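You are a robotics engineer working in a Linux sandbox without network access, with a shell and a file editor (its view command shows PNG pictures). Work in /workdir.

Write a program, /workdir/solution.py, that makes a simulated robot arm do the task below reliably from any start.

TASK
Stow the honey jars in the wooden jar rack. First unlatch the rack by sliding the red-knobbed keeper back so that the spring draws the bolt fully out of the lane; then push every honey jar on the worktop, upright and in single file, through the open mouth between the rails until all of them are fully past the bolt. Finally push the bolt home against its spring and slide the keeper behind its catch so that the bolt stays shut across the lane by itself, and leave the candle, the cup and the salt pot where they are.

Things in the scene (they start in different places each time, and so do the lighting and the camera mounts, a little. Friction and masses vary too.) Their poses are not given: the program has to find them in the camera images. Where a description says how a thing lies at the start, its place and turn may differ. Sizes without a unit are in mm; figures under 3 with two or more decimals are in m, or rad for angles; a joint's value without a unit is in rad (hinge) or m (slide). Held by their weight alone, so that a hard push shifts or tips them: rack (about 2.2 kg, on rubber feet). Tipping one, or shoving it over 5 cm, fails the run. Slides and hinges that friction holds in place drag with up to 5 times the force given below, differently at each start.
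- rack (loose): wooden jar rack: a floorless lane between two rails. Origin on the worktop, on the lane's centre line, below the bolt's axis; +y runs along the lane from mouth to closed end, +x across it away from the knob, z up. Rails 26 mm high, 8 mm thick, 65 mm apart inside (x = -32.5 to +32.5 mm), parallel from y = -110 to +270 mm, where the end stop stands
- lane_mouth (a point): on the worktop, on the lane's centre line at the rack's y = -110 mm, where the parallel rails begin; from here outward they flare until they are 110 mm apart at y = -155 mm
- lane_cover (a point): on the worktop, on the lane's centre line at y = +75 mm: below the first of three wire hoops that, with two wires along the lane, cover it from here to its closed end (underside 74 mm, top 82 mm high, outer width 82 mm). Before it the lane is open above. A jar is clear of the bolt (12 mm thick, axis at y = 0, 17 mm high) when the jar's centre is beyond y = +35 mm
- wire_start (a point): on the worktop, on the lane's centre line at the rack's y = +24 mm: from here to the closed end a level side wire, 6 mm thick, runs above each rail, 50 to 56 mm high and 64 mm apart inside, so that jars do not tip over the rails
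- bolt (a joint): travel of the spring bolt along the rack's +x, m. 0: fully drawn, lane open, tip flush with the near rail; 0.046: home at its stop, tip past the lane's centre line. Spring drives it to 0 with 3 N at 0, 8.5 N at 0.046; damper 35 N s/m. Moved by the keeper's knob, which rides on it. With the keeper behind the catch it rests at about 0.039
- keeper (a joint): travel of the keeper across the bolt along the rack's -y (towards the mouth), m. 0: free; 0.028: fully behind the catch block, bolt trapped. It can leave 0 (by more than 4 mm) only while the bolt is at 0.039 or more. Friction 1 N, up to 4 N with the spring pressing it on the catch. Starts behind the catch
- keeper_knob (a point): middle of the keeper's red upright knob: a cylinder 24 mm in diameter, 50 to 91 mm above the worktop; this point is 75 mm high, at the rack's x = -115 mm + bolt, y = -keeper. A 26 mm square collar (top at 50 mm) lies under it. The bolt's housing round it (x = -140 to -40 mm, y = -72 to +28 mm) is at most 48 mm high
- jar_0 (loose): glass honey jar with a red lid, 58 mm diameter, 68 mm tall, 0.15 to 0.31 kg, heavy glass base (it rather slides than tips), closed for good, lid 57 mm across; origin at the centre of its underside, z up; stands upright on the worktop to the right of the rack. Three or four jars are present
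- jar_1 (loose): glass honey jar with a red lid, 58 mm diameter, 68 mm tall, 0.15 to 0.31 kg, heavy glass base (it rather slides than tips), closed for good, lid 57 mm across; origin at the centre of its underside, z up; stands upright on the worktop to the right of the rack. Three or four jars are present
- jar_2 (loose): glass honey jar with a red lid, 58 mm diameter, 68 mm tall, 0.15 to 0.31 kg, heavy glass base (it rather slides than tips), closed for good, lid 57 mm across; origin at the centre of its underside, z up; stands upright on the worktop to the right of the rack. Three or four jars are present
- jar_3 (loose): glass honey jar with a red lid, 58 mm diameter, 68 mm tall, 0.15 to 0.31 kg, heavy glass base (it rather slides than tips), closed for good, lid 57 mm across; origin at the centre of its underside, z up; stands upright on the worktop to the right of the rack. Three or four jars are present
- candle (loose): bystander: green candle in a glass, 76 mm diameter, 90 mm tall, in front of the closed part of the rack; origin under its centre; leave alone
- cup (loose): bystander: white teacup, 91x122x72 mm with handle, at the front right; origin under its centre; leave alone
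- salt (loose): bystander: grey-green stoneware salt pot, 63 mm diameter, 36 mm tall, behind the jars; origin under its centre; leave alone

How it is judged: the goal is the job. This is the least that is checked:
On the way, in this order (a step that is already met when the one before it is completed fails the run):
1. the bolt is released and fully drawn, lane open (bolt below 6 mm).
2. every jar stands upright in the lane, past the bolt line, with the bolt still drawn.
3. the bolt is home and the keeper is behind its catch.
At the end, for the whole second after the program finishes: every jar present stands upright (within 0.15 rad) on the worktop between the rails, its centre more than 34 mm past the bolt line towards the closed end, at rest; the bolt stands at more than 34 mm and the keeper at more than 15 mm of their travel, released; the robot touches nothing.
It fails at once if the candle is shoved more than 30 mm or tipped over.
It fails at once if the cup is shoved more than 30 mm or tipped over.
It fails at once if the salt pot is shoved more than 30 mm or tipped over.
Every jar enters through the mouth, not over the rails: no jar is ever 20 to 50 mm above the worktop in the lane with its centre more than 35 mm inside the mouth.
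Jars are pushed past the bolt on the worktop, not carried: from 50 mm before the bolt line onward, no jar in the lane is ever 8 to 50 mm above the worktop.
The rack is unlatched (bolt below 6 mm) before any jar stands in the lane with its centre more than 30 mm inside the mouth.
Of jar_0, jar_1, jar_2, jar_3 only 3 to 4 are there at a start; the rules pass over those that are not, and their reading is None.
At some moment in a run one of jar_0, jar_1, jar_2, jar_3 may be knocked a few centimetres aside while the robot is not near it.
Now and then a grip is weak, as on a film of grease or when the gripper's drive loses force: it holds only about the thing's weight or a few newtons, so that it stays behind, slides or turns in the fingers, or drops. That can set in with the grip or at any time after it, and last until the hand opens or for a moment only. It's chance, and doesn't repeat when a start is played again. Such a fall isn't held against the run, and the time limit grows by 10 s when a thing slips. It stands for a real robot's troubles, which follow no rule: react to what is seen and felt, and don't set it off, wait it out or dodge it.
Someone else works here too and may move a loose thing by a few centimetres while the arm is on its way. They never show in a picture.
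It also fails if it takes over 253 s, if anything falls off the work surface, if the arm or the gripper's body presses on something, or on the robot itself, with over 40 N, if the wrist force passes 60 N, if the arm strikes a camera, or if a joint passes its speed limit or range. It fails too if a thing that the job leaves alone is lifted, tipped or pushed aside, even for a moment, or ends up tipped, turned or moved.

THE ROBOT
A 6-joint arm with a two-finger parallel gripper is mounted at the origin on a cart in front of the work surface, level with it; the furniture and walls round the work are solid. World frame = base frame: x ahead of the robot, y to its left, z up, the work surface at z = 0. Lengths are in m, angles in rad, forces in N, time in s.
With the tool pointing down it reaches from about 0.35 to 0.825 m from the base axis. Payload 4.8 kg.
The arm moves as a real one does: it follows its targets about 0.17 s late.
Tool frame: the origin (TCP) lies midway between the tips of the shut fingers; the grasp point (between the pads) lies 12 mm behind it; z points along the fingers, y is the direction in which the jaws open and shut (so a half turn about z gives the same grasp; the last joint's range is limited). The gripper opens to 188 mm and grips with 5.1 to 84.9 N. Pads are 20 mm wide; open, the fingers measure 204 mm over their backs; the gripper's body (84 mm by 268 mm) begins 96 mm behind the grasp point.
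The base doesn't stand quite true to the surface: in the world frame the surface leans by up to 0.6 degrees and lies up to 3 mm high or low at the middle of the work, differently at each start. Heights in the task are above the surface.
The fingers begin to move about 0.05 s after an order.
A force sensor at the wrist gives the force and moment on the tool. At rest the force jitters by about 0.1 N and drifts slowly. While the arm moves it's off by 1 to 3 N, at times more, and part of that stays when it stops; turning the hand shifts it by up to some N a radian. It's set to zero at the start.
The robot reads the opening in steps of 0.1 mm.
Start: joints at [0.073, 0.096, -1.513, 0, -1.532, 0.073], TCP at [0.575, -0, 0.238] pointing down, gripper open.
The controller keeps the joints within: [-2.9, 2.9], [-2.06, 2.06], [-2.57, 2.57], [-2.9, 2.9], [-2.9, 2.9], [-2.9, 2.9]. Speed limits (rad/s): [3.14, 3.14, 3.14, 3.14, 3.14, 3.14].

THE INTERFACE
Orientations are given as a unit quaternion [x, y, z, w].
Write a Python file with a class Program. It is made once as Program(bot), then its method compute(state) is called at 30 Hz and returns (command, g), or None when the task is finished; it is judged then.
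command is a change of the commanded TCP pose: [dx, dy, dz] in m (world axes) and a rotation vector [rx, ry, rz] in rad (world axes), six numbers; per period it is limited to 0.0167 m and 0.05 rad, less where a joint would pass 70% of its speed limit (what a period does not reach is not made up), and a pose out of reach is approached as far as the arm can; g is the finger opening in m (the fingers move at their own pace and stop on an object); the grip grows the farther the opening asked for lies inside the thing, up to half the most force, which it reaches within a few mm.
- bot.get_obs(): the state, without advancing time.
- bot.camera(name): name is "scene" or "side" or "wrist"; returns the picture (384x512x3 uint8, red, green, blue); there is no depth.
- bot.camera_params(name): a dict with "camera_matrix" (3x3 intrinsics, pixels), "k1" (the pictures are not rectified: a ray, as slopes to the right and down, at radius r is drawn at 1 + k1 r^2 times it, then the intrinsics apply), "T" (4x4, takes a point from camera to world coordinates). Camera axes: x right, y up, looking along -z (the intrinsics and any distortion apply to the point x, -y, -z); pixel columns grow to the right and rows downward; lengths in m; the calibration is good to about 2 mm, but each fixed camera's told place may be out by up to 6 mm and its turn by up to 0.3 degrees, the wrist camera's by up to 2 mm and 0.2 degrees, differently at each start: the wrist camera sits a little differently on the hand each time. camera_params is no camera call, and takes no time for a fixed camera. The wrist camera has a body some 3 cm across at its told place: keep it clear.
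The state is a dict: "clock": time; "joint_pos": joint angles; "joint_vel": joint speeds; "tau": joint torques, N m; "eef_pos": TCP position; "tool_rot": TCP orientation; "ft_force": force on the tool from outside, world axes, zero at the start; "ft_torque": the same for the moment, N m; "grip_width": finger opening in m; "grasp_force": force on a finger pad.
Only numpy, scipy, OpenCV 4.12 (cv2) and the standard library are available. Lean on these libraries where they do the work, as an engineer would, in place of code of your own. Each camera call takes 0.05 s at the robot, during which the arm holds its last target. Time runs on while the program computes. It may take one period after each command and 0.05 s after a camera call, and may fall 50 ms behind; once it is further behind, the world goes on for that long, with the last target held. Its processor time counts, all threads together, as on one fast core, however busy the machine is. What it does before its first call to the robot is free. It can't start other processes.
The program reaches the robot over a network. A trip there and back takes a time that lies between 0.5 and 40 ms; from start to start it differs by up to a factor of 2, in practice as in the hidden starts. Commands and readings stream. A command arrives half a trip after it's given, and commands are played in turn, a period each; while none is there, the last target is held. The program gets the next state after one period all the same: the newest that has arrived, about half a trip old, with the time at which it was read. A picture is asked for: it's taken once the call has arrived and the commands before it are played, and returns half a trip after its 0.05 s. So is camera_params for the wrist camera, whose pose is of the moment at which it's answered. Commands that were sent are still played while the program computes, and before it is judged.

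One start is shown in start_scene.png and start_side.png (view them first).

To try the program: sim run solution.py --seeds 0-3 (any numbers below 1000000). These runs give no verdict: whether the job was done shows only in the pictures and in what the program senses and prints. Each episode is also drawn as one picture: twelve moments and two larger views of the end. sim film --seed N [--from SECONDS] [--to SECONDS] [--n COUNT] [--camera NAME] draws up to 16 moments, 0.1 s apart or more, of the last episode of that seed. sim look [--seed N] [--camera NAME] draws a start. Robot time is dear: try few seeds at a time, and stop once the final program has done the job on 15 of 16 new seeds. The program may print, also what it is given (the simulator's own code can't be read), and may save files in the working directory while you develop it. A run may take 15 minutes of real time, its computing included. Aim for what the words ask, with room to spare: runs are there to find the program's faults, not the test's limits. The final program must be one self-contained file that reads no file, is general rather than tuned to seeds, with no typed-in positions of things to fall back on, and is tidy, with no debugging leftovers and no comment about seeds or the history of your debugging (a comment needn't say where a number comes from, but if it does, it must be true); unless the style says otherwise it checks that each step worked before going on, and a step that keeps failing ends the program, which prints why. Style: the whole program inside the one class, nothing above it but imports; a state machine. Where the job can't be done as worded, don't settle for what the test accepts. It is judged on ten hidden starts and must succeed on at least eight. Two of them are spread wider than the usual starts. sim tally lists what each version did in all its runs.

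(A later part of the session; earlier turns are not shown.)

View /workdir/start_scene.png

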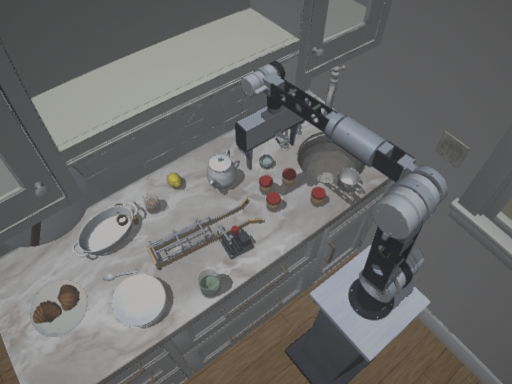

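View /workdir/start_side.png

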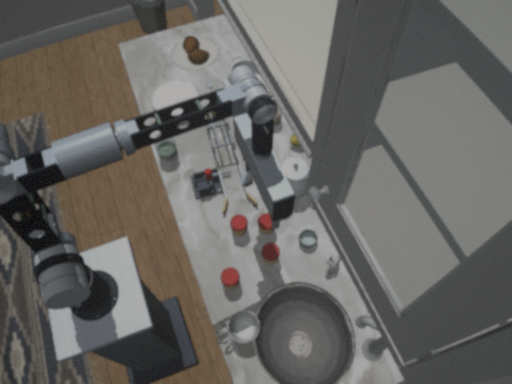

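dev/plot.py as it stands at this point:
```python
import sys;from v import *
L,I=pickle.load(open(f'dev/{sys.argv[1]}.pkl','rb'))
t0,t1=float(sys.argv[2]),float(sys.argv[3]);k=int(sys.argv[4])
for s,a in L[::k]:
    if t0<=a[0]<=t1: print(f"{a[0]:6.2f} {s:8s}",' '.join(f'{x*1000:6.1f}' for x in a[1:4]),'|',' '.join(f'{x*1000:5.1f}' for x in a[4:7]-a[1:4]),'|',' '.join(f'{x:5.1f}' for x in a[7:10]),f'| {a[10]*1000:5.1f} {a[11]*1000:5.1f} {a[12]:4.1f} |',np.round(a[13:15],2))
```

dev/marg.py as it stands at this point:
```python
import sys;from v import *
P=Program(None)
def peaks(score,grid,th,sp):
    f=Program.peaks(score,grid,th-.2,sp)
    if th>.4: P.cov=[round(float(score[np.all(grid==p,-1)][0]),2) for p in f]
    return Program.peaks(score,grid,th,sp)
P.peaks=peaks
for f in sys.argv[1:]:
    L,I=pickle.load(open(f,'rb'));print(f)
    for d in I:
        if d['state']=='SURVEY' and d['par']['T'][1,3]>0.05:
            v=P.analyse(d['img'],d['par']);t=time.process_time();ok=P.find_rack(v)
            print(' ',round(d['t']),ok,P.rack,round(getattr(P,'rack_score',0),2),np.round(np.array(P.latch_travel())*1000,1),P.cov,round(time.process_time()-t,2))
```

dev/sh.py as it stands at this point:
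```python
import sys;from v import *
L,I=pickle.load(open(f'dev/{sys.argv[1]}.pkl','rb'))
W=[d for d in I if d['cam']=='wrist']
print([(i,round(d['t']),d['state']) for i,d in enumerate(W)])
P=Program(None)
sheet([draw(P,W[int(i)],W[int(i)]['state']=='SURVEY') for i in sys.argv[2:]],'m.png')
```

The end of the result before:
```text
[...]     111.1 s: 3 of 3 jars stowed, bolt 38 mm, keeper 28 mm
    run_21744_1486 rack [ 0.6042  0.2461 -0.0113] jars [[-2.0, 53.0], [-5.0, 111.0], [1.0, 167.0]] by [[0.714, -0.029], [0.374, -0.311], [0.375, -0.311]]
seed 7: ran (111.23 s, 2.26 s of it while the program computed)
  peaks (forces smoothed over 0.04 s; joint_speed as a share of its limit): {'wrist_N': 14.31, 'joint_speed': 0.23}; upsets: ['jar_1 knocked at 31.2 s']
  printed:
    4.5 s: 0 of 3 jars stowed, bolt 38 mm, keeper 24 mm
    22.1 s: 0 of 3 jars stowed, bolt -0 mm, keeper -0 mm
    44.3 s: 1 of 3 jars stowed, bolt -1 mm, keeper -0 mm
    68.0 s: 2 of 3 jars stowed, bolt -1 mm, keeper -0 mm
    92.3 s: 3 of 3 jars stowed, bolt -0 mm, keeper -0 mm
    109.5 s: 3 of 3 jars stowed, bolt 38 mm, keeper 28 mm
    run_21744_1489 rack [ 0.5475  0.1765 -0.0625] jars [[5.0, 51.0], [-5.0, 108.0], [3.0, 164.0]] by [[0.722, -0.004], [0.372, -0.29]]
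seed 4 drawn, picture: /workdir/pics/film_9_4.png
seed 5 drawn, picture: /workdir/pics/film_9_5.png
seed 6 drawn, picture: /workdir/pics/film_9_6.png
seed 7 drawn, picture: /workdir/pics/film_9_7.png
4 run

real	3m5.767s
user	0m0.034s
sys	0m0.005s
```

```bash
cd /workdir; python3 dev/plot.py run_21772_1491 10 17 8;echo;python3 dev/plot.py run_21744_1489 10 17 8; python3 dev/marg.py dev/run_217*; python3 dev/sh.py run_21772_1491 11 12; sim film --seed 5 --from 64 --to 80 --n 8 --camera side
```

View /workdir/m.png

```text
 10.04 UNLATCH   466.4  269.1   64.0 |  -0.0  -0.0   0.1 |   0.3   0.0   0.2 |  50.0  32.4  0.0 | [-0.05  0.  ]
 10.31 UNLATCH   466.4  269.1   64.0 |  -0.1  -0.1   0.0 |   0.4  -0.1   0.0 |  29.5  26.1  0.0 | [-0.05  0.  ]
 10.57 UNLATCH   466.4  269.2   64.0 |   0.1   0.8   0.0 |  -0.6   5.2  -0.7 |  23.4  19.8 28.1 | [-0.05  0.  ]
 10.84 UNLATCH   466.5  269.6   64.0 |   0.1   0.4   0.0 |  -0.6   5.1  -0.6 |  23.1  19.0 42.4 | [-0.05  0.  ]
 11.11 UNLATCH   467.5  269.7   64.0 |  -0.9   0.2  -0.1 |  -1.5   4.3   2.9 |  23.1  19.0 42.4 | [-0.05  0.  ]
 11.38 UNLATCH   469.1  269.6   64.7 |  -2.6   0.1  -0.9 |  -2.4   3.5   9.4 |  23.1  19.0 42.5 | [-0.05  0.  ]
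 11.64 UNLATCH   470.7  269.5   65.4 |  -4.2  -0.7  -1.6 |  -3.0   3.8   7.7 |  23.1  19.0 42.5 | [-0.05  0.  ]
 11.91 UNLATCH   472.3  269.5   65.9 |  -5.9  -1.7  -2.1 |  -4.4   3.0   6.3 |  23.1  19.0 42.5 | [-0.05  0.  ]
 12.18 UNLATCH   473.9  269.4   66.5 |  -7.5  -2.5  -2.6 |  -7.2   1.8   7.4 |  23.2  19.0 42.6 | [-0.05  0.  ]
 12.44 UNLATCH   475.3  269.3   67.1 |  -8.0  -2.8  -3.1 |  -7.9   1.9   5.8 |  23.2  19.0 42.6 | [-0.05  0.  ]
 12.71 UNLATCH   476.3  269.3   67.4 |  -8.0  -3.0  -3.5 |  -8.3   1.8   4.5 |  23.2  19.0 42.6 | [-0.05  0.  ]
 12.97 UNLATCH   477.1  269.2   67.7 |  -8.1  -3.1  -3.7 |  -8.2   1.9   3.7 |  23.2  19.0 42.6 | [-0.05  0.  ]
 13.24 UNLATCH   477.9  269.2   67.9 |  -8.3  -3.2  -3.9 |  -8.3   1.9   2.9 |  23.2  19.0 42.6 | [-0.05  0.  ]
 13.51 UNLATCH   477.9  269.2   67.9 |  -7.8  -3.3  -3.9 |  -8.2   1.6   2.6 |  23.2  19.0 42.6 | [-0.05  0.  ]
 13.78 UNLATCH   478.1  274.5   68.0 |  -7.6  -8.5  -4.0 |  -8.5   0.4   3.2 |  23.2  19.0 42.6 | [-0.05  0.  ]
 14.04 UNLATCH   478.4  279.9   68.2 |  -6.9 -11.6  -4.2 |  -8.4  -1.7   3.7 |  23.2  19.0 42.6 | [-0.05  0.  ]
 14.31 UNLATCH   478.6  285.2   68.4 |  -6.8 -11.9  -4.4 |  -8.1  -1.5   3.1 |  23.2  19.0 42.6 | [-0.05  0.  ]
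 14.57 UNLATCH   478.9  290.4   68.6 |  -6.8 -11.9  -4.5 |  -8.2  -1.8   3.0 |  23.2  19.0 42.6 | [-0.05  0.  ]
 14.84 UNLATCH   479.0  294.0   68.7 |  -6.7 -10.6  -4.6 |  -8.4  -1.8   2.8 |  23.2  19.0 42.6 | [-0.05  0.  ]
 15.11 UNLATCH   479.1  295.9   68.8 |  -6.7  -9.3  -4.6 |  -8.6  -1.5   2.2 |  23.2  19.0 42.6 | [-0.05  0.  ]
 15.38 UNLATCH   479.2  297.0   68.9 |  -6.6  -8.5  -4.7 |  -8.3  -1.5   1.7 |  23.2  19.0 42.6 | [-0.05  0.  ]
 15.64 UNLATCH   479.2  297.8   68.9 |  -6.6  -8.4  -4.7 |  -8.3  -1.7   1.8 |  23.2  19.0 42.6 | [-0.05  0.  ]
 15.91 UNLATCH   479.2  297.9   68.9 |  -6.6  -7.8  -4.7 |  -8.4  -1.4   1.7 |  23.2  19.0 42.6 | [-0.05  0.  ]
 16.18 UNLATCH   479.2  297.9   68.9 |  -0.2  -5.7  -2.9 |   0.8  -0.5  -0.2 |  43.0  50.0  0.0 | [-0.05  0.  ]
 16.44 UNLATCH   479.2  297.9   80.5 |   0.4  -2.1 -12.4 |   0.3  -0.5  -0.4 |  50.0  50.0  0.0 | [-0.05  0.  ]
 16.71 UNLATCH   479.2  297.9  109.9 |  -0.0  -0.7 -25.7 |   0.7   0.1  -0.1 |  50.0  50.0  0.0 | [-0.05  0.  ]
 16.98 UNLATCH   479.2  297.9  115.0 |   0.6  -0.1  -4.0 |   0.8  -0.1   1.3 |  50.0  50.0  0.0 | [-0.05  0.  ]

 10.13 UNLATCH   469.3  158.9   64.0 |  -0.0   0.1   0.5 |  -0.2   0.2   0.3 |  27.0  23.7  0.0 | [-0.06  0.  ]
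 10.40 UNLATCH   469.3  158.9   64.0 |  -0.0   0.4   0.4 |  -0.6   1.4   0.2 |  23.1  19.0 42.4 | [-0.06  0.  ]
 10.67 UNLATCH   469.3  158.9   64.0 |  -0.0   0.4   0.5 |  -0.5   1.7   0.3 |  23.1  19.0 42.4 | [-0.06  0.  ]
 10.93 UNLATCH   470.9  158.8   64.1 |  -1.6   0.5   0.4 |  -1.2   1.8   4.4 |  23.1  19.0 42.4 | [-0.06  0.  ]
 11.20 UNLATCH   472.5  158.7   64.8 |  -3.2   0.5  -0.6 |  -1.8   2.6  10.0 |  23.1  19.0 42.5 | [-0.06  0.  ]
 11.47 UNLATCH   474.1  158.6   65.5 |  -4.8   0.6  -1.2 |  -1.5   2.0   7.3 |  23.1  19.0 42.5 | [-0.06  0.  ]
 11.73 UNLATCH   475.7  158.5   66.0 |  -6.5   0.8  -1.7 |  -2.4   1.1   6.3 |  23.1  19.0 42.5 | [-0.06  0.  ]
 12.00 UNLATCH   477.3  158.4   66.5 |  -8.0   0.8  -2.2 |  -5.5   2.1   6.8 |  23.1  19.0 42.5 | [-0.06  0.  ]
 12.27 UNLATCH   478.9  158.3   67.1 |  -9.3   0.9  -2.7 |  -7.5   2.8   6.7 |  23.1  19.0 42.5 | [-0.06  0.  ]
 12.53 UNLATCH   480.1  158.2   67.5 |  -9.4   0.9  -3.1 |  -7.9   3.1   5.3 |  23.2  19.0 42.5 | [-0.06  0.  ]
 12.80 UNLATCH   481.0  158.2   67.8 |  -9.5   0.9  -3.4 |  -7.9   3.7   4.2 |  23.2  19.0 42.5 | [-0.06  0.  ]
 13.07 UNLATCH   481.8  158.1   68.0 |  -9.6   0.9  -3.5 |  -8.0   3.8   3.4 |  23.2  19.0 42.6 | [-0.06  0.  ]
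 13.33 UNLATCH   482.3  158.1   68.1 |  -9.5   0.9  -3.6 |  -8.1   3.7   2.9 |  23.2  19.0 42.6 | [-0.06  0.  ]
 13.60 UNLATCH   482.4  160.1   68.1 |  -9.3  -1.2  -3.7 |  -8.1   3.9   2.9 |  23.2  19.0 42.6 | [-0.06  0.  ]
 13.87 UNLATCH   482.7  165.4   68.3 |  -9.0  -6.3  -3.8 |  -8.4   0.8   3.4 |  23.2  19.0 42.5 | [-0.06  0.  ]
 14.13 UNLATCH   483.1  170.7   68.5 |  -8.9 -10.4  -4.0 |  -9.0  -3.8   4.5 |  23.2  19.0 42.6 | [-0.06  0.  ]
 14.40 UNLATCH   483.4  176.1   68.8 |  -8.4 -12.4  -4.2 |  -8.8  -3.9   3.8 |  23.2  19.0 42.6 | [-0.06  0.  ]
 14.67 UNLATCH   483.8  181.4   68.9 |  -8.4 -12.6  -4.3 |  -9.1  -3.7   2.7 |  23.2  19.0 42.6 | [-0.06  0.  ]
 14.93 UNLATCH   484.1  186.3   69.1 |  -8.3 -12.3  -4.4 |  -8.8  -3.9   3.7 |  23.2  19.0 42.6 | [-0.06  0.  ]
 15.20 UNLATCH   484.3  189.4   69.2 |  -8.2 -10.9  -4.5 |  -8.3  -3.9   2.4 |  23.2  19.0 42.6 | [-0.06  0.  ]
 15.47 UNLATCH   484.4  191.1   69.2 |  -8.1  -9.7  -4.5 |  -8.6  -3.6   2.1 |  23.2  19.0 42.6 | [-0.06  0.  ]
 15.73 UNLATCH   484.4  192.0   69.2 |  -8.0  -9.1  -4.5 |  -8.6  -4.1   2.0 |  23.2  19.0 42.6 | [-0.06  0.  ]
 16.00 UNLATCH   484.5  192.8   69.3 |  -8.1  -9.7  -4.6 |  -8.9  -4.8   2.6 |  23.2  19.0 42.6 | [-0.06  0.  ]
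 16.27 UNLATCH   484.5  193.6   69.4 |  -8.1 -10.4  -4.6 |  -9.0  -6.0   2.4 |  23.2  19.0 42.6 | [-0.06  0.  ]
 16.53 UNLATCH   484.6  194.4   69.5 |  -8.1 -11.1  -4.7 |  -9.0  -7.2   2.6 |  23.2  19.0 42.6 | [-0.06  0.  ]
 16.80 UNLATCH   484.6  195.2   69.5 |  -8.2 -11.9  -4.8 |  -9.1  -8.3   2.7 |  23.2  19.0 42.6 | [-0.06  0.  ]
dev/run_21744_1486.pkl
  2 True [ 0.599   0.2489 -0.0237] 0.46 [38.3 24.7] [0.99, 0.99, 0.98] 0.12
  19 True [ 0.5994  0.2479 -0.0211] 0.46 [-1.1  0.8] [0.99, 0.99, 0.29] 0.2
  42 True [ 0.599   0.2477 -0.0221] 0.46 [-1.   0.8] [0.98, 0.93] 0.21
  66 True [ 0.599   0.248  -0.0214] 0.46 [-1.2  0.8] [0.95, 0.74, 0.31] 0.22
  91 True [ 0.5989  0.2479 -0.0214] 0.46 [-1.   0.7] [0.95, 0.74, 0.61] 0.13
  109 True [ 0.6042  0.2461 -0.0113] 0.45 [38.3 28.4] [0.93, 0.75, 0.61] 0.13
dev/run_21744_1489.pkl
  2 True [ 0.5482  0.1773 -0.0636] 0.49 [38.1 23.6] [0.99, 0.99, 0.99] 0.14
  20 True [ 0.5476  0.1765 -0.063 ] 0.5 [-0.3 -0.2] [0.99, 0.98, 0.57] 0.13
  42 True [ 0.5475  0.1769 -0.0627] 0.5 [-0.6 -0.3] [0.98, 0.95] 0.12
  66 True [ 0.5475  0.1768 -0.0625] 0.5 [-0.6 -0.4] [0.94, 0.73] 0.09
  90 True [ 0.5475  0.1766 -0.0631] 0.5 [-0.5 -0.4] [0.95, 0.73, 0.61, 0.28] 0.09
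  107 True [ 0.5475  0.1765 -0.0625] 0.5 [38.1 27.6] [0.95, 0.74, 0.6] 0.08
dev/run_21745_1484.pkl
  2 True [ 0.493   0.2427 -0.0916] 0.63 [38.4 22.3] [0.98, 0.97, 0.37] 0.18
  19 True [ 0.4941  0.2426 -0.0905] 0.64 [-0.4  0.1] [0.99, 0.98, 0.98] 0.09
  41 True [ 0.494   0.2426 -0.0908] 0.63 [-0.4  0.1] [0.99, 0.98, 0.95] 0.11
  65 True [ 0.4939  0.2426 -0.0909] 0.63 [-0.2  0.2] [0.98, 0.94, 0.73] 0.13
  90 True [ 0.494   0.2424 -0.0902] 0.63 [-0.6  0. ] [0.94, 0.74, 0.62] 0.13
  108 True [ 0.4973  0.2403 -0.0825] 0.61 [38.4 27.7] [0.93, 0.74, 0.61] 0.13
dev/run_21772_1491.pkl
  2 True [ 0.5433  0.2879 -0.0452] 0.61 [38.4 22.4] [0.99, 0.98, 0.98] 0.12
  19 True [ 0.5439  0.2873 -0.0438] 0.61 [0.1 2. ] [0.98] 0.19
  43 True [ 0.5437  0.2872 -0.0441] 0.61 [0.1 2. ] [0.92] 0.15
  68 True [ 0.5438  0.2874 -0.0441] 0.61 [0.1 2.2] [0.97, 0.72] 0.16
  80 True [ 0.5437  0.2873 -0.0438] 0.61 [0.1 1.9] [0.93, 0.75] 0.16
  105 True [ 0.5438  0.2873 -0.0438] 0.6 [0.1 2.1] [0.96, 0.72, 0.64] 0.08
  123 True [ 0.5482  0.2854 -0.0327] 0.59 [38.6 27.7] [0.94, 0.75, 0.62] 0.08
[(0, 2, 'SURVEY'), (1, 4, 'SURVEY'), (2, 7, 'UNLATCH'), (3, 19, 'SURVEY'), (4, 21, 'SURVEY'), (5, 24, 'GRIP_JAR'), (6, 32, 'LINE_UP'), (7, 43, 'SURVEY'), (8, 45, 'SURVEY'), (9, 48, 'GRIP_JAR'), (10, 57, 'LINE_UP'), (11, 68, 'SURVEY'), (12, 70, 'SURVEY'), (13, 80, 'SURVEY'), (14, 82, 'SURVEY'), (15, 85, 'GRIP_JAR'), (16, 94, 'LINE_UP'), (17, 105, 'SURVEY'), (18, 107, 'SURVEY'), (19, 110, 'LATCH'), (20, 123, 'SURVEY'), (21, 125, 'SURVEY')]
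[ 0.5438  0.2874 -0.0441] 0.61 latch [0.1214 2.2321] [[0.5471, 0.3112], [0.5469, 0.3929]] [0.04 0.12 0.18]
[ 0.5403  0.2873 -0.0421] 0.28 latch [0.1662 1.0288] [[0.4809, -0.0747]] [0.06 0.16 0.11]
picture: /workdir/pics/part_0_5.png
```

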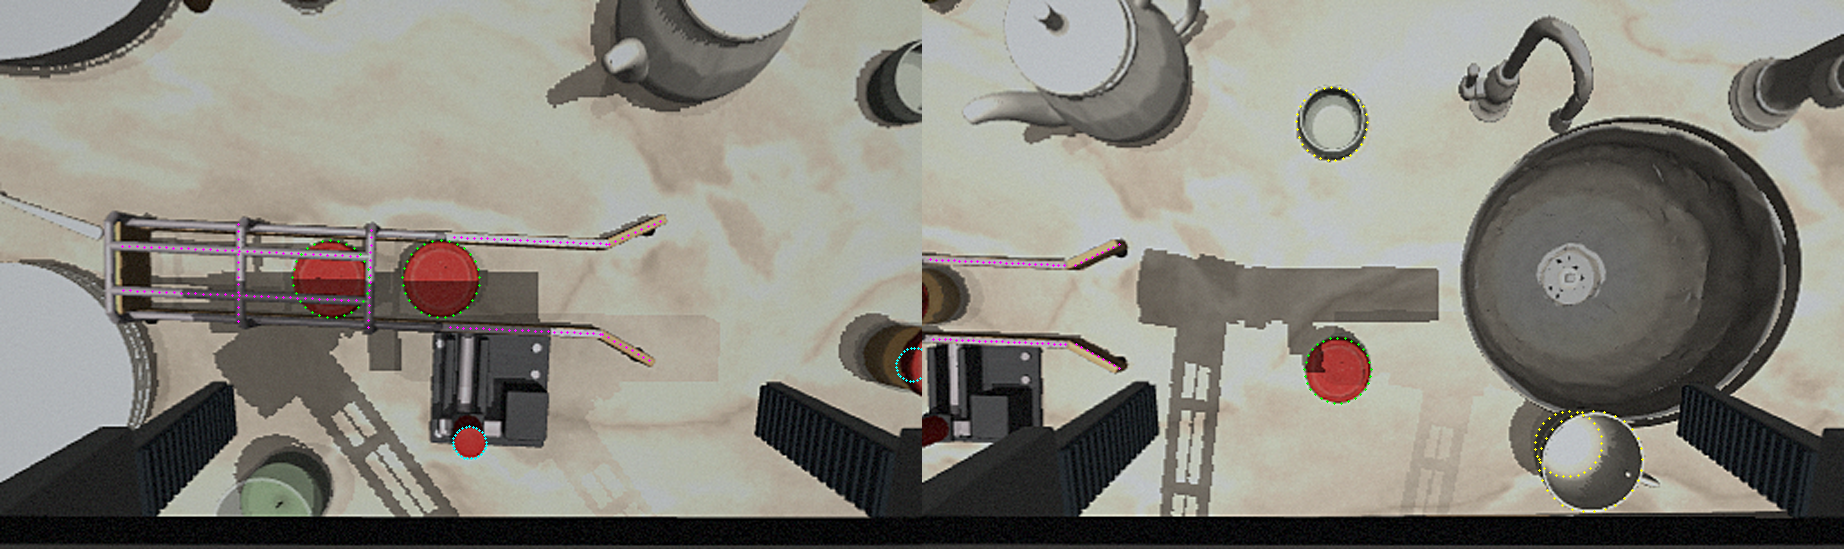

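```bash
cd /workdir; python3 dev/plot.py run_21744_1486 98.5 107 6;echo;python3 dev/plot.py run_21772_1491 113 121 6;echo;python3 dev/plot.py run_21744_1489 98 105 6
```

```text
 98.61 LATCH     482.9  250.0   64.0 |  -0.1  -0.6   0.1 |   0.2   0.4  -0.2 |  50.0  50.0  0.0 | [-0.02  0.  ]
 98.81 LATCH     482.9  250.0   64.0 |  -0.1  -0.6  -0.0 |   0.0   0.3  -0.0 |  44.7  30.8  0.0 | [-0.02  0.  ]
 99.01 LATCH     482.9  250.0   64.0 |  -0.2  -0.6  -0.1 |  -0.0   0.5   0.0 |  29.7  26.1  0.0 | [-0.02  0.  ]
 99.21 LATCH     482.9  250.0   64.0 |  -0.0  -0.2  -0.0 |  -0.4   2.7  -0.3 |  24.9  21.4  1.0 | [-0.02  0.  ]
 99.41 LATCH     482.9  250.0   64.0 |  -0.0  -0.3  -0.1 |  -0.3   1.8  -0.1 |  23.1  19.0 42.4 | [-0.02  0.  ]
 99.61 LATCH     482.9  250.0   64.0 |  -0.0  -0.3  -0.1 |  -0.3   1.8   0.0 |  23.1  19.0 42.4 | [-0.02  0.  ]
 99.81 LATCH     486.2  250.0   64.0 |  -3.4  -0.3  -0.1 |  -0.7   1.8   0.9 |  23.1  19.0 42.4 | [-0.02  0.  ]
100.01 LATCH     490.2  249.9   64.6 |  -7.3  -0.2  -0.9 |  -1.9   2.5  10.1 |  23.1  19.0 42.5 | [-0.02  0.  ]
100.21 LATCH     494.2  249.8   65.3 |  -9.8  -0.8  -1.5 |  -4.4   2.1  10.0 |  23.1  19.0 42.5 | [-0.02  0.  ]
100.41 LATCH     498.2  249.7   65.9 | -10.5  -1.0  -2.1 |  -4.4   2.7   8.1 |  23.1  19.0 42.5 | [-0.02  0.  ]
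100.61 LATCH     502.2  249.6   66.4 | -11.1  -1.1  -2.5 |  -5.0   2.5   6.8 |  23.1  19.0 42.5 | [-0.02  0.  ]
100.81 LATCH     506.2  249.5   66.7 | -11.6  -1.3  -2.9 |  -5.3   2.3   5.2 |  23.1  19.0 42.5 | [-0.02  0.  ]
101.01 LATCH     510.2  249.5   67.0 | -12.1  -1.4  -3.2 |  -5.8   2.3   4.9 |  23.1  19.0 42.5 | [-0.02  0.  ]
101.21 LATCH     514.2  249.4   67.2 | -12.5  -1.5  -3.4 |  -7.2   1.9   3.9 |  23.1  19.0 42.5 | [-0.02  0.  ]
101.41 LATCH     518.2  249.3   67.4 | -12.8  -1.5  -3.6 |  -7.2   2.1   3.6 |  23.1  19.0 42.5 | [-0.02  0.  ]
101.61 LATCH     522.2  249.2   67.6 | -13.2  -1.6  -3.8 |  -6.8   2.6   3.3 |  23.1  19.0 42.5 | [-0.02  0.  ]
101.81 LATCH     526.2  249.1   67.7 | -13.5  -1.6  -4.0 |  -7.5   2.3   3.1 |  23.1  19.0 42.5 | [-0.02  0.  ]
102.01 LATCH     529.5  249.0   67.9 | -13.1  -1.6  -4.1 |  -8.0   2.1   3.1 |  23.1  19.0 42.5 | [-0.02  0.  ]
102.21 LATCH     531.7  249.0   68.0 | -12.2  -1.7  -4.3 |  -8.3   2.4   2.9 |  23.1  19.0 42.5 | [-0.02  0.  ]
102.41 LATCH     533.2  249.0   68.1 | -11.4  -1.7  -4.4 |  -8.3   2.7   2.6 |  23.1  19.0 42.5 | [-0.02  0.  ]
102.61 LATCH     534.1  248.9   68.2 | -10.8  -1.7  -4.5 |  -8.6   2.7   2.4 |  23.1  19.0 42.5 | [-0.02  0.  ]
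102.81 LATCH     534.7  248.9   68.3 | -10.5  -1.7  -4.5 |  -8.8   2.5   2.1 |  23.1  19.0 42.5 | [-0.02  0.  ]
103.01 LATCH     535.3  248.9   68.3 | -10.5  -1.8  -4.6 |  -8.6   2.6   1.9 |  23.1  19.0 42.5 | [-0.02  0.  ]
103.21 LATCH     535.6  248.9   68.4 | -10.3  -1.8  -4.6 |  -8.6   2.5   2.0 |  23.1  19.0 42.5 | [-0.02  0.  ]
103.41 LATCH     535.6  248.2   68.4 |  -9.9  -1.1  -4.6 |  -8.6   2.5   2.0 |  23.1  19.0 42.5 | [-0.02  0.  ]
103.61 LATCH     535.5  244.2   68.4 |  -9.6   2.4  -4.7 |  -8.7   3.2   1.9 |  23.1  19.0 42.5 | [-0.02  0.  ]
103.81 LATCH     535.4  240.2   68.5 |  -8.3   3.8  -4.7 |  -9.0   2.0   2.0 |  23.1  19.0 42.5 | [-0.02  0.  ]
104.01 LATCH     535.3  236.2   68.6 |  -7.7   4.2  -4.9 |  -9.2   2.9   3.7 |  23.1  19.0 42.5 | [-0.02  0.  ]
104.21 LATCH     535.3  232.2   68.7 |  -7.7   4.0  -5.0 |  -7.8   2.8   2.7 |  23.1  19.0 42.5 | [-0.02  0.  ]
104.41 LATCH     535.2  228.3   68.8 |  -8.0   3.9  -5.1 |  -8.0   2.9   2.3 |  23.1  19.0 42.5 | [-0.02  0.  ]
104.61 LATCH     535.1  225.3   68.8 |  -8.2   2.8  -5.1 |  -8.2   2.8   1.7 |  23.1  19.0 42.5 | [-0.02  0.  ]
104.81 LATCH     535.1  223.4   68.9 |  -8.4   1.5  -5.1 |  -8.1   2.7   2.1 |  23.1  19.0 42.5 | [-0.02  0.  ]
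105.01 LATCH     535.0  222.3   68.9 |  -8.5   0.7  -5.2 |  -8.1   3.4   1.4 |  23.1  19.0 42.5 | [-0.02  0.  ]
105.21 LATCH     535.0  221.4   68.9 |  -8.8   1.2  -5.2 |  -7.3   4.8   1.1 |  23.1  19.0 42.5 | [-0.02  0.  ]
105.41 LATCH     535.0  220.7   68.9 |  -8.8   0.7  -5.2 |  -7.5   4.3   0.8 |  23.1  19.0 42.5 | [-0.02  0.  ]
105.61 LATCH     535.0  220.1   68.9 |  -8.9   0.7  -5.2 |  -7.5   4.5   0.9 |  23.1  19.0 42.5 | [-0.02  0.  ]
105.81 LATCH     535.0  219.8   68.9 |  -8.8   0.5  -5.2 |  -7.5   4.8   0.8 |  23.1  19.0 42.5 | [-0.02  0.  ]
106.01 LATCH     535.0  219.8   68.9 |  -8.6   0.4  -5.2 |  -7.2   5.1   0.4 |  23.1  50.0 42.5 | [-0.02  0.  ]
106.21 LATCH     535.0  219.8   68.9 |  -2.3  -1.2  -4.5 |  -0.3  -0.1  -0.2 |  41.5  50.0  0.0 | [-0.02  0.  ]
106.41 LATCH     535.0  219.8   74.0 |  -0.6  -2.6  -7.1 |  -0.2   0.7   0.0 |  49.9  50.0  0.0 | [-0.02  0.  ]
106.61 LATCH     535.0  219.8   95.8 |  -1.3  -2.9 -24.8 |  -0.3  -0.3  -1.2 |  50.0  50.0  0.0 | [-0.02  0.  ]
106.81 LATCH     535.0  219.8  113.7 |  -0.9  -2.8 -21.9 |  -0.4   0.9  -0.6 |  50.0  50.0  0.0 | [-0.02  0.  ]

113.00 LATCH     428.8  291.1   64.0 |   0.2  -0.3   0.1 |  -0.0  -0.1   0.1 |  28.7  25.3  0.0 | [-0.04  0.  ]
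113.20 LATCH     428.8  291.1   64.0 |   0.3   0.1   0.1 |  -0.6   1.6  -0.5 |  23.9  20.6  3.8 | [-0.04  0.  ]
113.40 LATCH     428.8  291.2   64.0 |   0.2   0.1   0.1 |  -0.7   1.4  -0.4 |  23.1  19.0 42.4 | [-0.04  0.  ]
113.60 LATCH     428.8  291.2   64.0 |   0.2   0.1   0.1 |  -0.8   1.4  -0.3 |  23.1  19.0 42.4 | [-0.04  0.  ]
113.80 LATCH     432.8  291.0   64.0 |  -3.7   0.3  -0.1 |  -1.6   0.9   4.5 |  23.1  19.0 42.4 | [-0.04  0.  ]
114.00 LATCH     436.8  290.8   64.7 |  -7.7   0.2  -0.9 |  -2.9   2.0   9.8 |  23.1  19.0 42.5 | [-0.04  0.  ]
114.20 LATCH     440.8  290.6   65.3 |  -9.6  -0.2  -1.5 |  -4.4   1.6   9.1 |  23.2  19.0 42.5 | [-0.04  0.  ]
114.40 LATCH     444.8  290.5   65.8 | -10.2  -0.4  -1.9 |  -4.9   1.7   7.5 |  23.2  19.0 42.5 | [-0.04  0.  ]
114.60 LATCH     448.8  290.3   66.3 | -10.8  -0.6  -2.3 |  -5.4   1.8   6.1 |  23.2  19.0 42.5 | [-0.04  0.  ]
114.80 LATCH     452.8  290.1   66.6 | -11.2  -0.7  -2.6 |  -6.1   1.7   5.3 |  23.2  19.0 42.6 | [-0.04  0.  ]
115.00 LATCH     456.8  289.9   66.8 | -11.6  -0.8  -2.9 |  -5.9   1.5   4.6 |  23.2  19.0 42.6 | [-0.04  0.  ]
115.20 LATCH     460.8  289.8   67.1 | -12.0  -0.9  -3.1 |  -6.1   1.8   4.7 |  23.2  19.0 42.6 | [-0.04  0.  ]
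115.40 LATCH     464.8  289.6   67.3 | -12.3  -0.9  -3.2 |  -6.5   1.4   3.9 |  23.2  19.0 42.6 | [-0.04  0.  ]
115.60 LATCH     468.8  289.4   67.4 | -12.6  -1.0  -3.4 |  -7.3   1.9   3.3 |  23.2  19.0 42.6 | [-0.04  0.  ]
115.80 LATCH     472.7  289.2   67.6 | -12.8  -1.0  -3.6 |  -7.4   1.6   3.4 |  23.2  19.0 42.6 | [-0.04  0.  ]
116.00 LATCH     475.7  289.1   67.7 | -12.2  -1.1  -3.7 |  -8.1   2.1   3.3 |  23.2  19.0 42.6 | [-0.04  0.  ]
116.20 LATCH     477.7  289.0   67.8 | -11.3  -1.1  -3.8 |  -8.3   2.0   3.0 |  23.2  19.0 42.6 | [-0.04  0.  ]
116.40 LATCH     479.0  289.0   68.0 | -10.6  -1.2  -3.9 |  -8.3   1.9   2.9 |  23.2  19.0 42.6 | [-0.04  0.  ]
116.60 LATCH     479.8  288.9   68.0 | -10.1  -1.2  -4.0 |  -8.1   1.5   2.8 |  23.2  19.0 42.6 | [-0.04  0.  ]
116.80 LATCH     480.4  288.9   68.1 |  -9.9  -1.2  -4.1 |  -8.2   1.9   2.3 |  23.2  19.0 42.6 | [-0.04  0.  ]
117.00 LATCH     481.0  288.9   68.2 | -10.0  -1.3  -4.1 |  -8.4   1.8   2.2 |  23.2  19.0 42.6 | [-0.04  0.  ]
117.20 LATCH     481.2  288.9   68.2 |  -9.6  -1.3  -4.1 |  -8.5   1.9   2.1 |  23.2  19.0 42.6 | [-0.04  0.  ]
117.40 LATCH     481.2  287.5   68.2 |  -9.3   0.0  -4.1 |  -8.4   2.0   2.1 |  23.2  19.0 42.6 | [-0.04  0.  ]
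117.60 LATCH     481.0  283.5   68.2 |  -8.7   3.2  -4.2 |  -8.7   2.0   2.0 |  23.2  19.0 42.6 | [-0.04  0.  ]
117.80 LATCH     480.8  279.5   68.3 |  -7.3   4.6  -4.3 |  -8.4   2.3   2.8 |  23.2  19.0 42.6 | [-0.04  0.  ]
118.00 LATCH     480.6  275.5   68.4 |  -7.2   4.6  -4.4 |  -8.0   2.2   2.2 |  23.2  19.0 42.6 | [-0.04  0.  ]
118.20 LATCH     480.5  271.5   68.4 |  -7.3   4.4  -4.4 |  -7.7   1.8   2.0 |  23.2  19.0 42.6 | [-0.04  0.  ]
118.40 LATCH     480.3  268.0   68.4 |  -7.5   3.9  -4.4 |  -7.7   2.6   1.6 |  23.2  19.0 42.6 | [-0.04  0.  ]
118.60 LATCH     480.2  265.6   68.4 |  -7.7   2.6  -4.5 |  -7.8   1.7   1.2 |  23.2  19.0 42.6 | [-0.04  0.  ]
118.80 LATCH     480.1  264.1   68.4 |  -7.9   1.5  -4.5 |  -7.9   2.2   0.8 |  23.2  19.0 42.6 | [-0.04  0.  ]
119.00 LATCH     480.1  263.1   68.4 |  -8.1   1.4  -4.5 |  -7.6   4.4   0.3 |  23.2  19.0 42.6 | [-0.04  0.  ]
119.20 LATCH     480.1  262.4   68.4 |  -8.2   1.3  -4.5 |  -7.5   3.7   0.3 |  23.2  19.0 42.6 | [-0.04  0.  ]
119.40 LATCH     480.0  261.8   68.4 |  -8.3   1.2  -4.5 |  -7.3   4.3  -0.0 |  23.2  19.0 42.6 | [-0.04  0.  ]
119.60 LATCH     480.0  261.2   68.4 |  -8.2   1.4  -4.5 |  -7.3   4.7   0.2 |  23.2  19.0 42.6 | [-0.04  0.  ]
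119.80 LATCH     480.0  260.9   68.4 |  -8.2   1.2  -4.5 |  -7.3   4.5  -0.2 |  23.2  19.0 42.6 | [-0.04  0.  ]
120.00 LATCH     480.0  260.9   68.4 |  -8.2   0.9  -4.5 |  -7.2   4.6  -0.0 |  23.2  50.0 42.6 | [-0.04  0.  ]
120.20 LATCH     480.0  260.9   68.4 |  -1.5  -1.0  -3.7 |   0.6  -0.5  -0.2 |  43.0  50.0  0.0 | [-0.04  0.  ]
120.40 LATCH     480.0  260.9   73.5 |   0.2  -2.2  -6.7 |  -0.1   0.0  -0.5 |  49.9  50.0  0.0 | [-0.04  0.  ]
120.60 LATCH     480.0  260.9   95.6 |  -0.8  -2.8 -24.3 |  -1.2   0.3  -0.8 |  50.0  50.0  0.0 | [-0.04  0.  ]
120.80 LATCH     480.0  260.9  113.7 |   0.6  -2.0 -21.0 |   1.0   0.7  -0.8 |  50.0  50.0  0.0 | [-0.04  0.  ]
121.00 LATCH     480.0  260.9  115.0 |   1.3  -1.2  -3.8 |  -0.2   0.4   0.9 |  50.0  50.0  0.0 | [-0.04  0.  ]

 98.09 LATCH     432.6  185.5   64.0 |   0.5   0.4   0.7 |   0.2   0.7  -0.2 |  23.1  19.0 42.4 | [-0.06  0.  ]
 98.29 LATCH     432.6  185.5   64.0 |   0.5   0.4   0.7 |   0.3   0.6  -0.5 |  23.1  19.0 42.4 | [-0.06  0.  ]
 98.49 LATCH     433.9  185.4   64.0 |  -0.8   0.4   0.6 |   0.5   0.6  -0.3 |  23.1  19.0 42.4 | [-0.06  0.  ]
 98.69 LATCH     437.9  185.2   64.2 |  -4.8   0.7   0.2 |  -1.3   1.2  10.2 |  23.1  19.0 42.5 | [-0.06  0.  ]
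 98.89 LATCH     441.9  184.9   64.9 |  -8.7   0.9  -0.5 |  -3.3   2.5   9.7 |  23.1  19.0 42.5 | [-0.06  0.  ]
 99.09 LATCH     445.9  184.7   65.6 |  -9.2   0.9  -1.1 |  -4.4   0.7   9.4 |  23.1  19.0 42.5 | [-0.06  0.  ]
 99.29 LATCH     449.9  184.4   66.2 |  -9.5   0.9  -1.6 |  -5.0   0.8   7.6 |  23.1  19.0 42.5 | [-0.06  0.  ]
 99.49 LATCH     453.9  184.2   66.6 | -10.1   0.9  -2.0 |  -4.9   1.6   6.5 |  23.1  19.0 42.5 | [-0.06  0.  ]
 99.69 LATCH     457.9  183.9   67.0 | -10.6   0.9  -2.3 |  -5.6   1.9   5.1 |  23.1  19.0 42.5 | [-0.06  0.  ]
 99.89 LATCH     461.9  183.6   67.2 | -11.0   0.9  -2.6 |  -6.3   2.2   4.6 |  23.2  19.0 42.5 | [-0.06  0.  ]
100.09 LATCH     465.9  183.4   67.5 | -11.3   0.9  -2.8 |  -6.3   2.4   3.7 |  23.2  19.0 42.5 | [-0.06  0.  ]
100.29 LATCH     469.9  183.1   67.7 | -11.7   0.8  -2.9 |  -6.4   2.4   3.4 |  23.2  19.0 42.5 | [-0.06  0.  ]
100.49 LATCH     473.9  182.9   67.9 | -12.0   0.8  -3.1 |  -7.8   2.9   3.6 |  23.2  19.0 42.5 | [-0.06  0.  ]
100.69 LATCH     477.4  182.7   68.0 | -11.9   0.8  -3.2 |  -7.8   2.4   3.6 |  23.2  19.0 42.5 | [-0.06  0.  ]
100.89 LATCH     480.0  182.5   68.2 | -11.1   0.7  -3.4 |  -7.9   2.6   3.2 |  23.2  19.0 42.5 | [-0.06  0.  ]
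101.09 LATCH     481.7  182.4   68.4 | -10.3   0.6  -3.5 |  -8.2   2.3   3.0 |  23.2  19.0 42.6 | [-0.06  0.  ]
101.29 LATCH     482.7  182.3   68.5 |  -9.7   0.6  -3.6 |  -8.1   2.4   2.6 |  23.2  19.0 42.6 | [-0.06  0.  ]
101.49 LATCH     483.4  182.3   68.6 |  -9.4   0.6  -3.7 |  -8.2   2.6   2.2 |  23.2  19.0 42.6 | [-0.06  0.  ]
101.69 LATCH     484.0  182.2   68.6 |  -9.3   0.5  -3.7 |  -8.2   2.8   2.0 |  23.2  19.0 42.6 | [-0.06  0.  ]
101.89 LATCH     484.5  182.2   68.7 |  -9.2   0.5  -3.8 |  -8.2   2.7   1.8 |  23.2  19.0 42.6 | [-0.06  0.  ]
102.09 LATCH     484.5  182.2   68.7 |  -8.8   0.5  -3.8 |  -8.1   2.7   1.7 |  23.2  19.0 42.6 | [-0.06  0.  ]
102.29 LATCH     484.3  178.9   68.7 |  -8.5   3.8  -3.8 |  -8.3   3.1   1.8 |  23.2  19.0 42.6 | [-0.06  0.  ]
102.49 LATCH     484.1  174.9   68.8 |  -7.6   6.3  -3.9 |  -8.5   4.3   2.2 |  23.2  19.0 42.6 | [-0.06  0.  ]
102.69 LATCH     483.8  170.9   68.8 |  -6.4   7.1  -3.9 |  -8.9   4.3   1.2 |  23.2  19.0 42.5 | [-0.06  0.  ]
102.89 LATCH     483.6  166.9   68.8 |  -6.3   7.1  -4.0 |  -8.2   4.9   1.1 |  23.2  19.0 42.5 | [-0.06  0.  ]
103.09 LATCH     483.3  162.9   68.8 |  -6.4   7.1  -4.0 |  -8.4   5.0   0.2 |  23.2  19.0 42.5 | [-0.06  0.  ]
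103.29 LATCH     483.1  159.1   68.8 |  -6.5   7.0  -4.0 |  -8.3   4.5   0.2 |  23.2  19.0 42.5 | [-0.06  0.  ]
103.49 LATCH     482.9  156.2   68.8 |  -6.5   6.0  -4.1 |  -8.3   5.0  -0.1 |  23.2  19.0 42.5 | [-0.06  0.  ]
103.69 LATCH     482.8  154.4   68.8 |  -6.7   4.8  -4.1 |  -8.5   4.6   0.1 |  23.2  19.0 42.5 | [-0.06  0.  ]
103.89 LATCH     482.7  153.3   68.8 |  -6.7   4.0  -4.1 |  -8.4   4.6  -0.3 |  23.2  19.0 42.5 | [-0.06  0.  ]
104.09 LATCH     482.7  152.6   68.8 |  -6.8   3.5  -4.1 |  -8.5   4.6   0.1 |  23.2  19.0 42.5 | [-0.06  0.  ]
104.29 LATCH     482.6  152.0   68.8 |  -6.8   3.3  -4.1 |  -8.5   4.7  -0.1 |  23.2  19.0 42.5 | [-0.06  0.  ]
104.49 LATCH     482.6  151.8   68.8 |  -6.8   2.9  -4.1 |  -8.4   4.6   0.0 |  23.2  19.0 42.5 | [-0.06  0.  ]
104.69 LATCH     482.6  151.8   68.8 |  -6.8   2.7  -4.1 |  -8.3   4.8  -0.2 |  23.2  50.0 42.5 | [-0.06  0.  ]
104.89 LATCH     482.6  151.8   68.8 |  -1.1  -0.3  -2.9 |  -0.7   0.1  -0.8 |  46.5  50.0  0.0 | [-0.06  0.  ]
```

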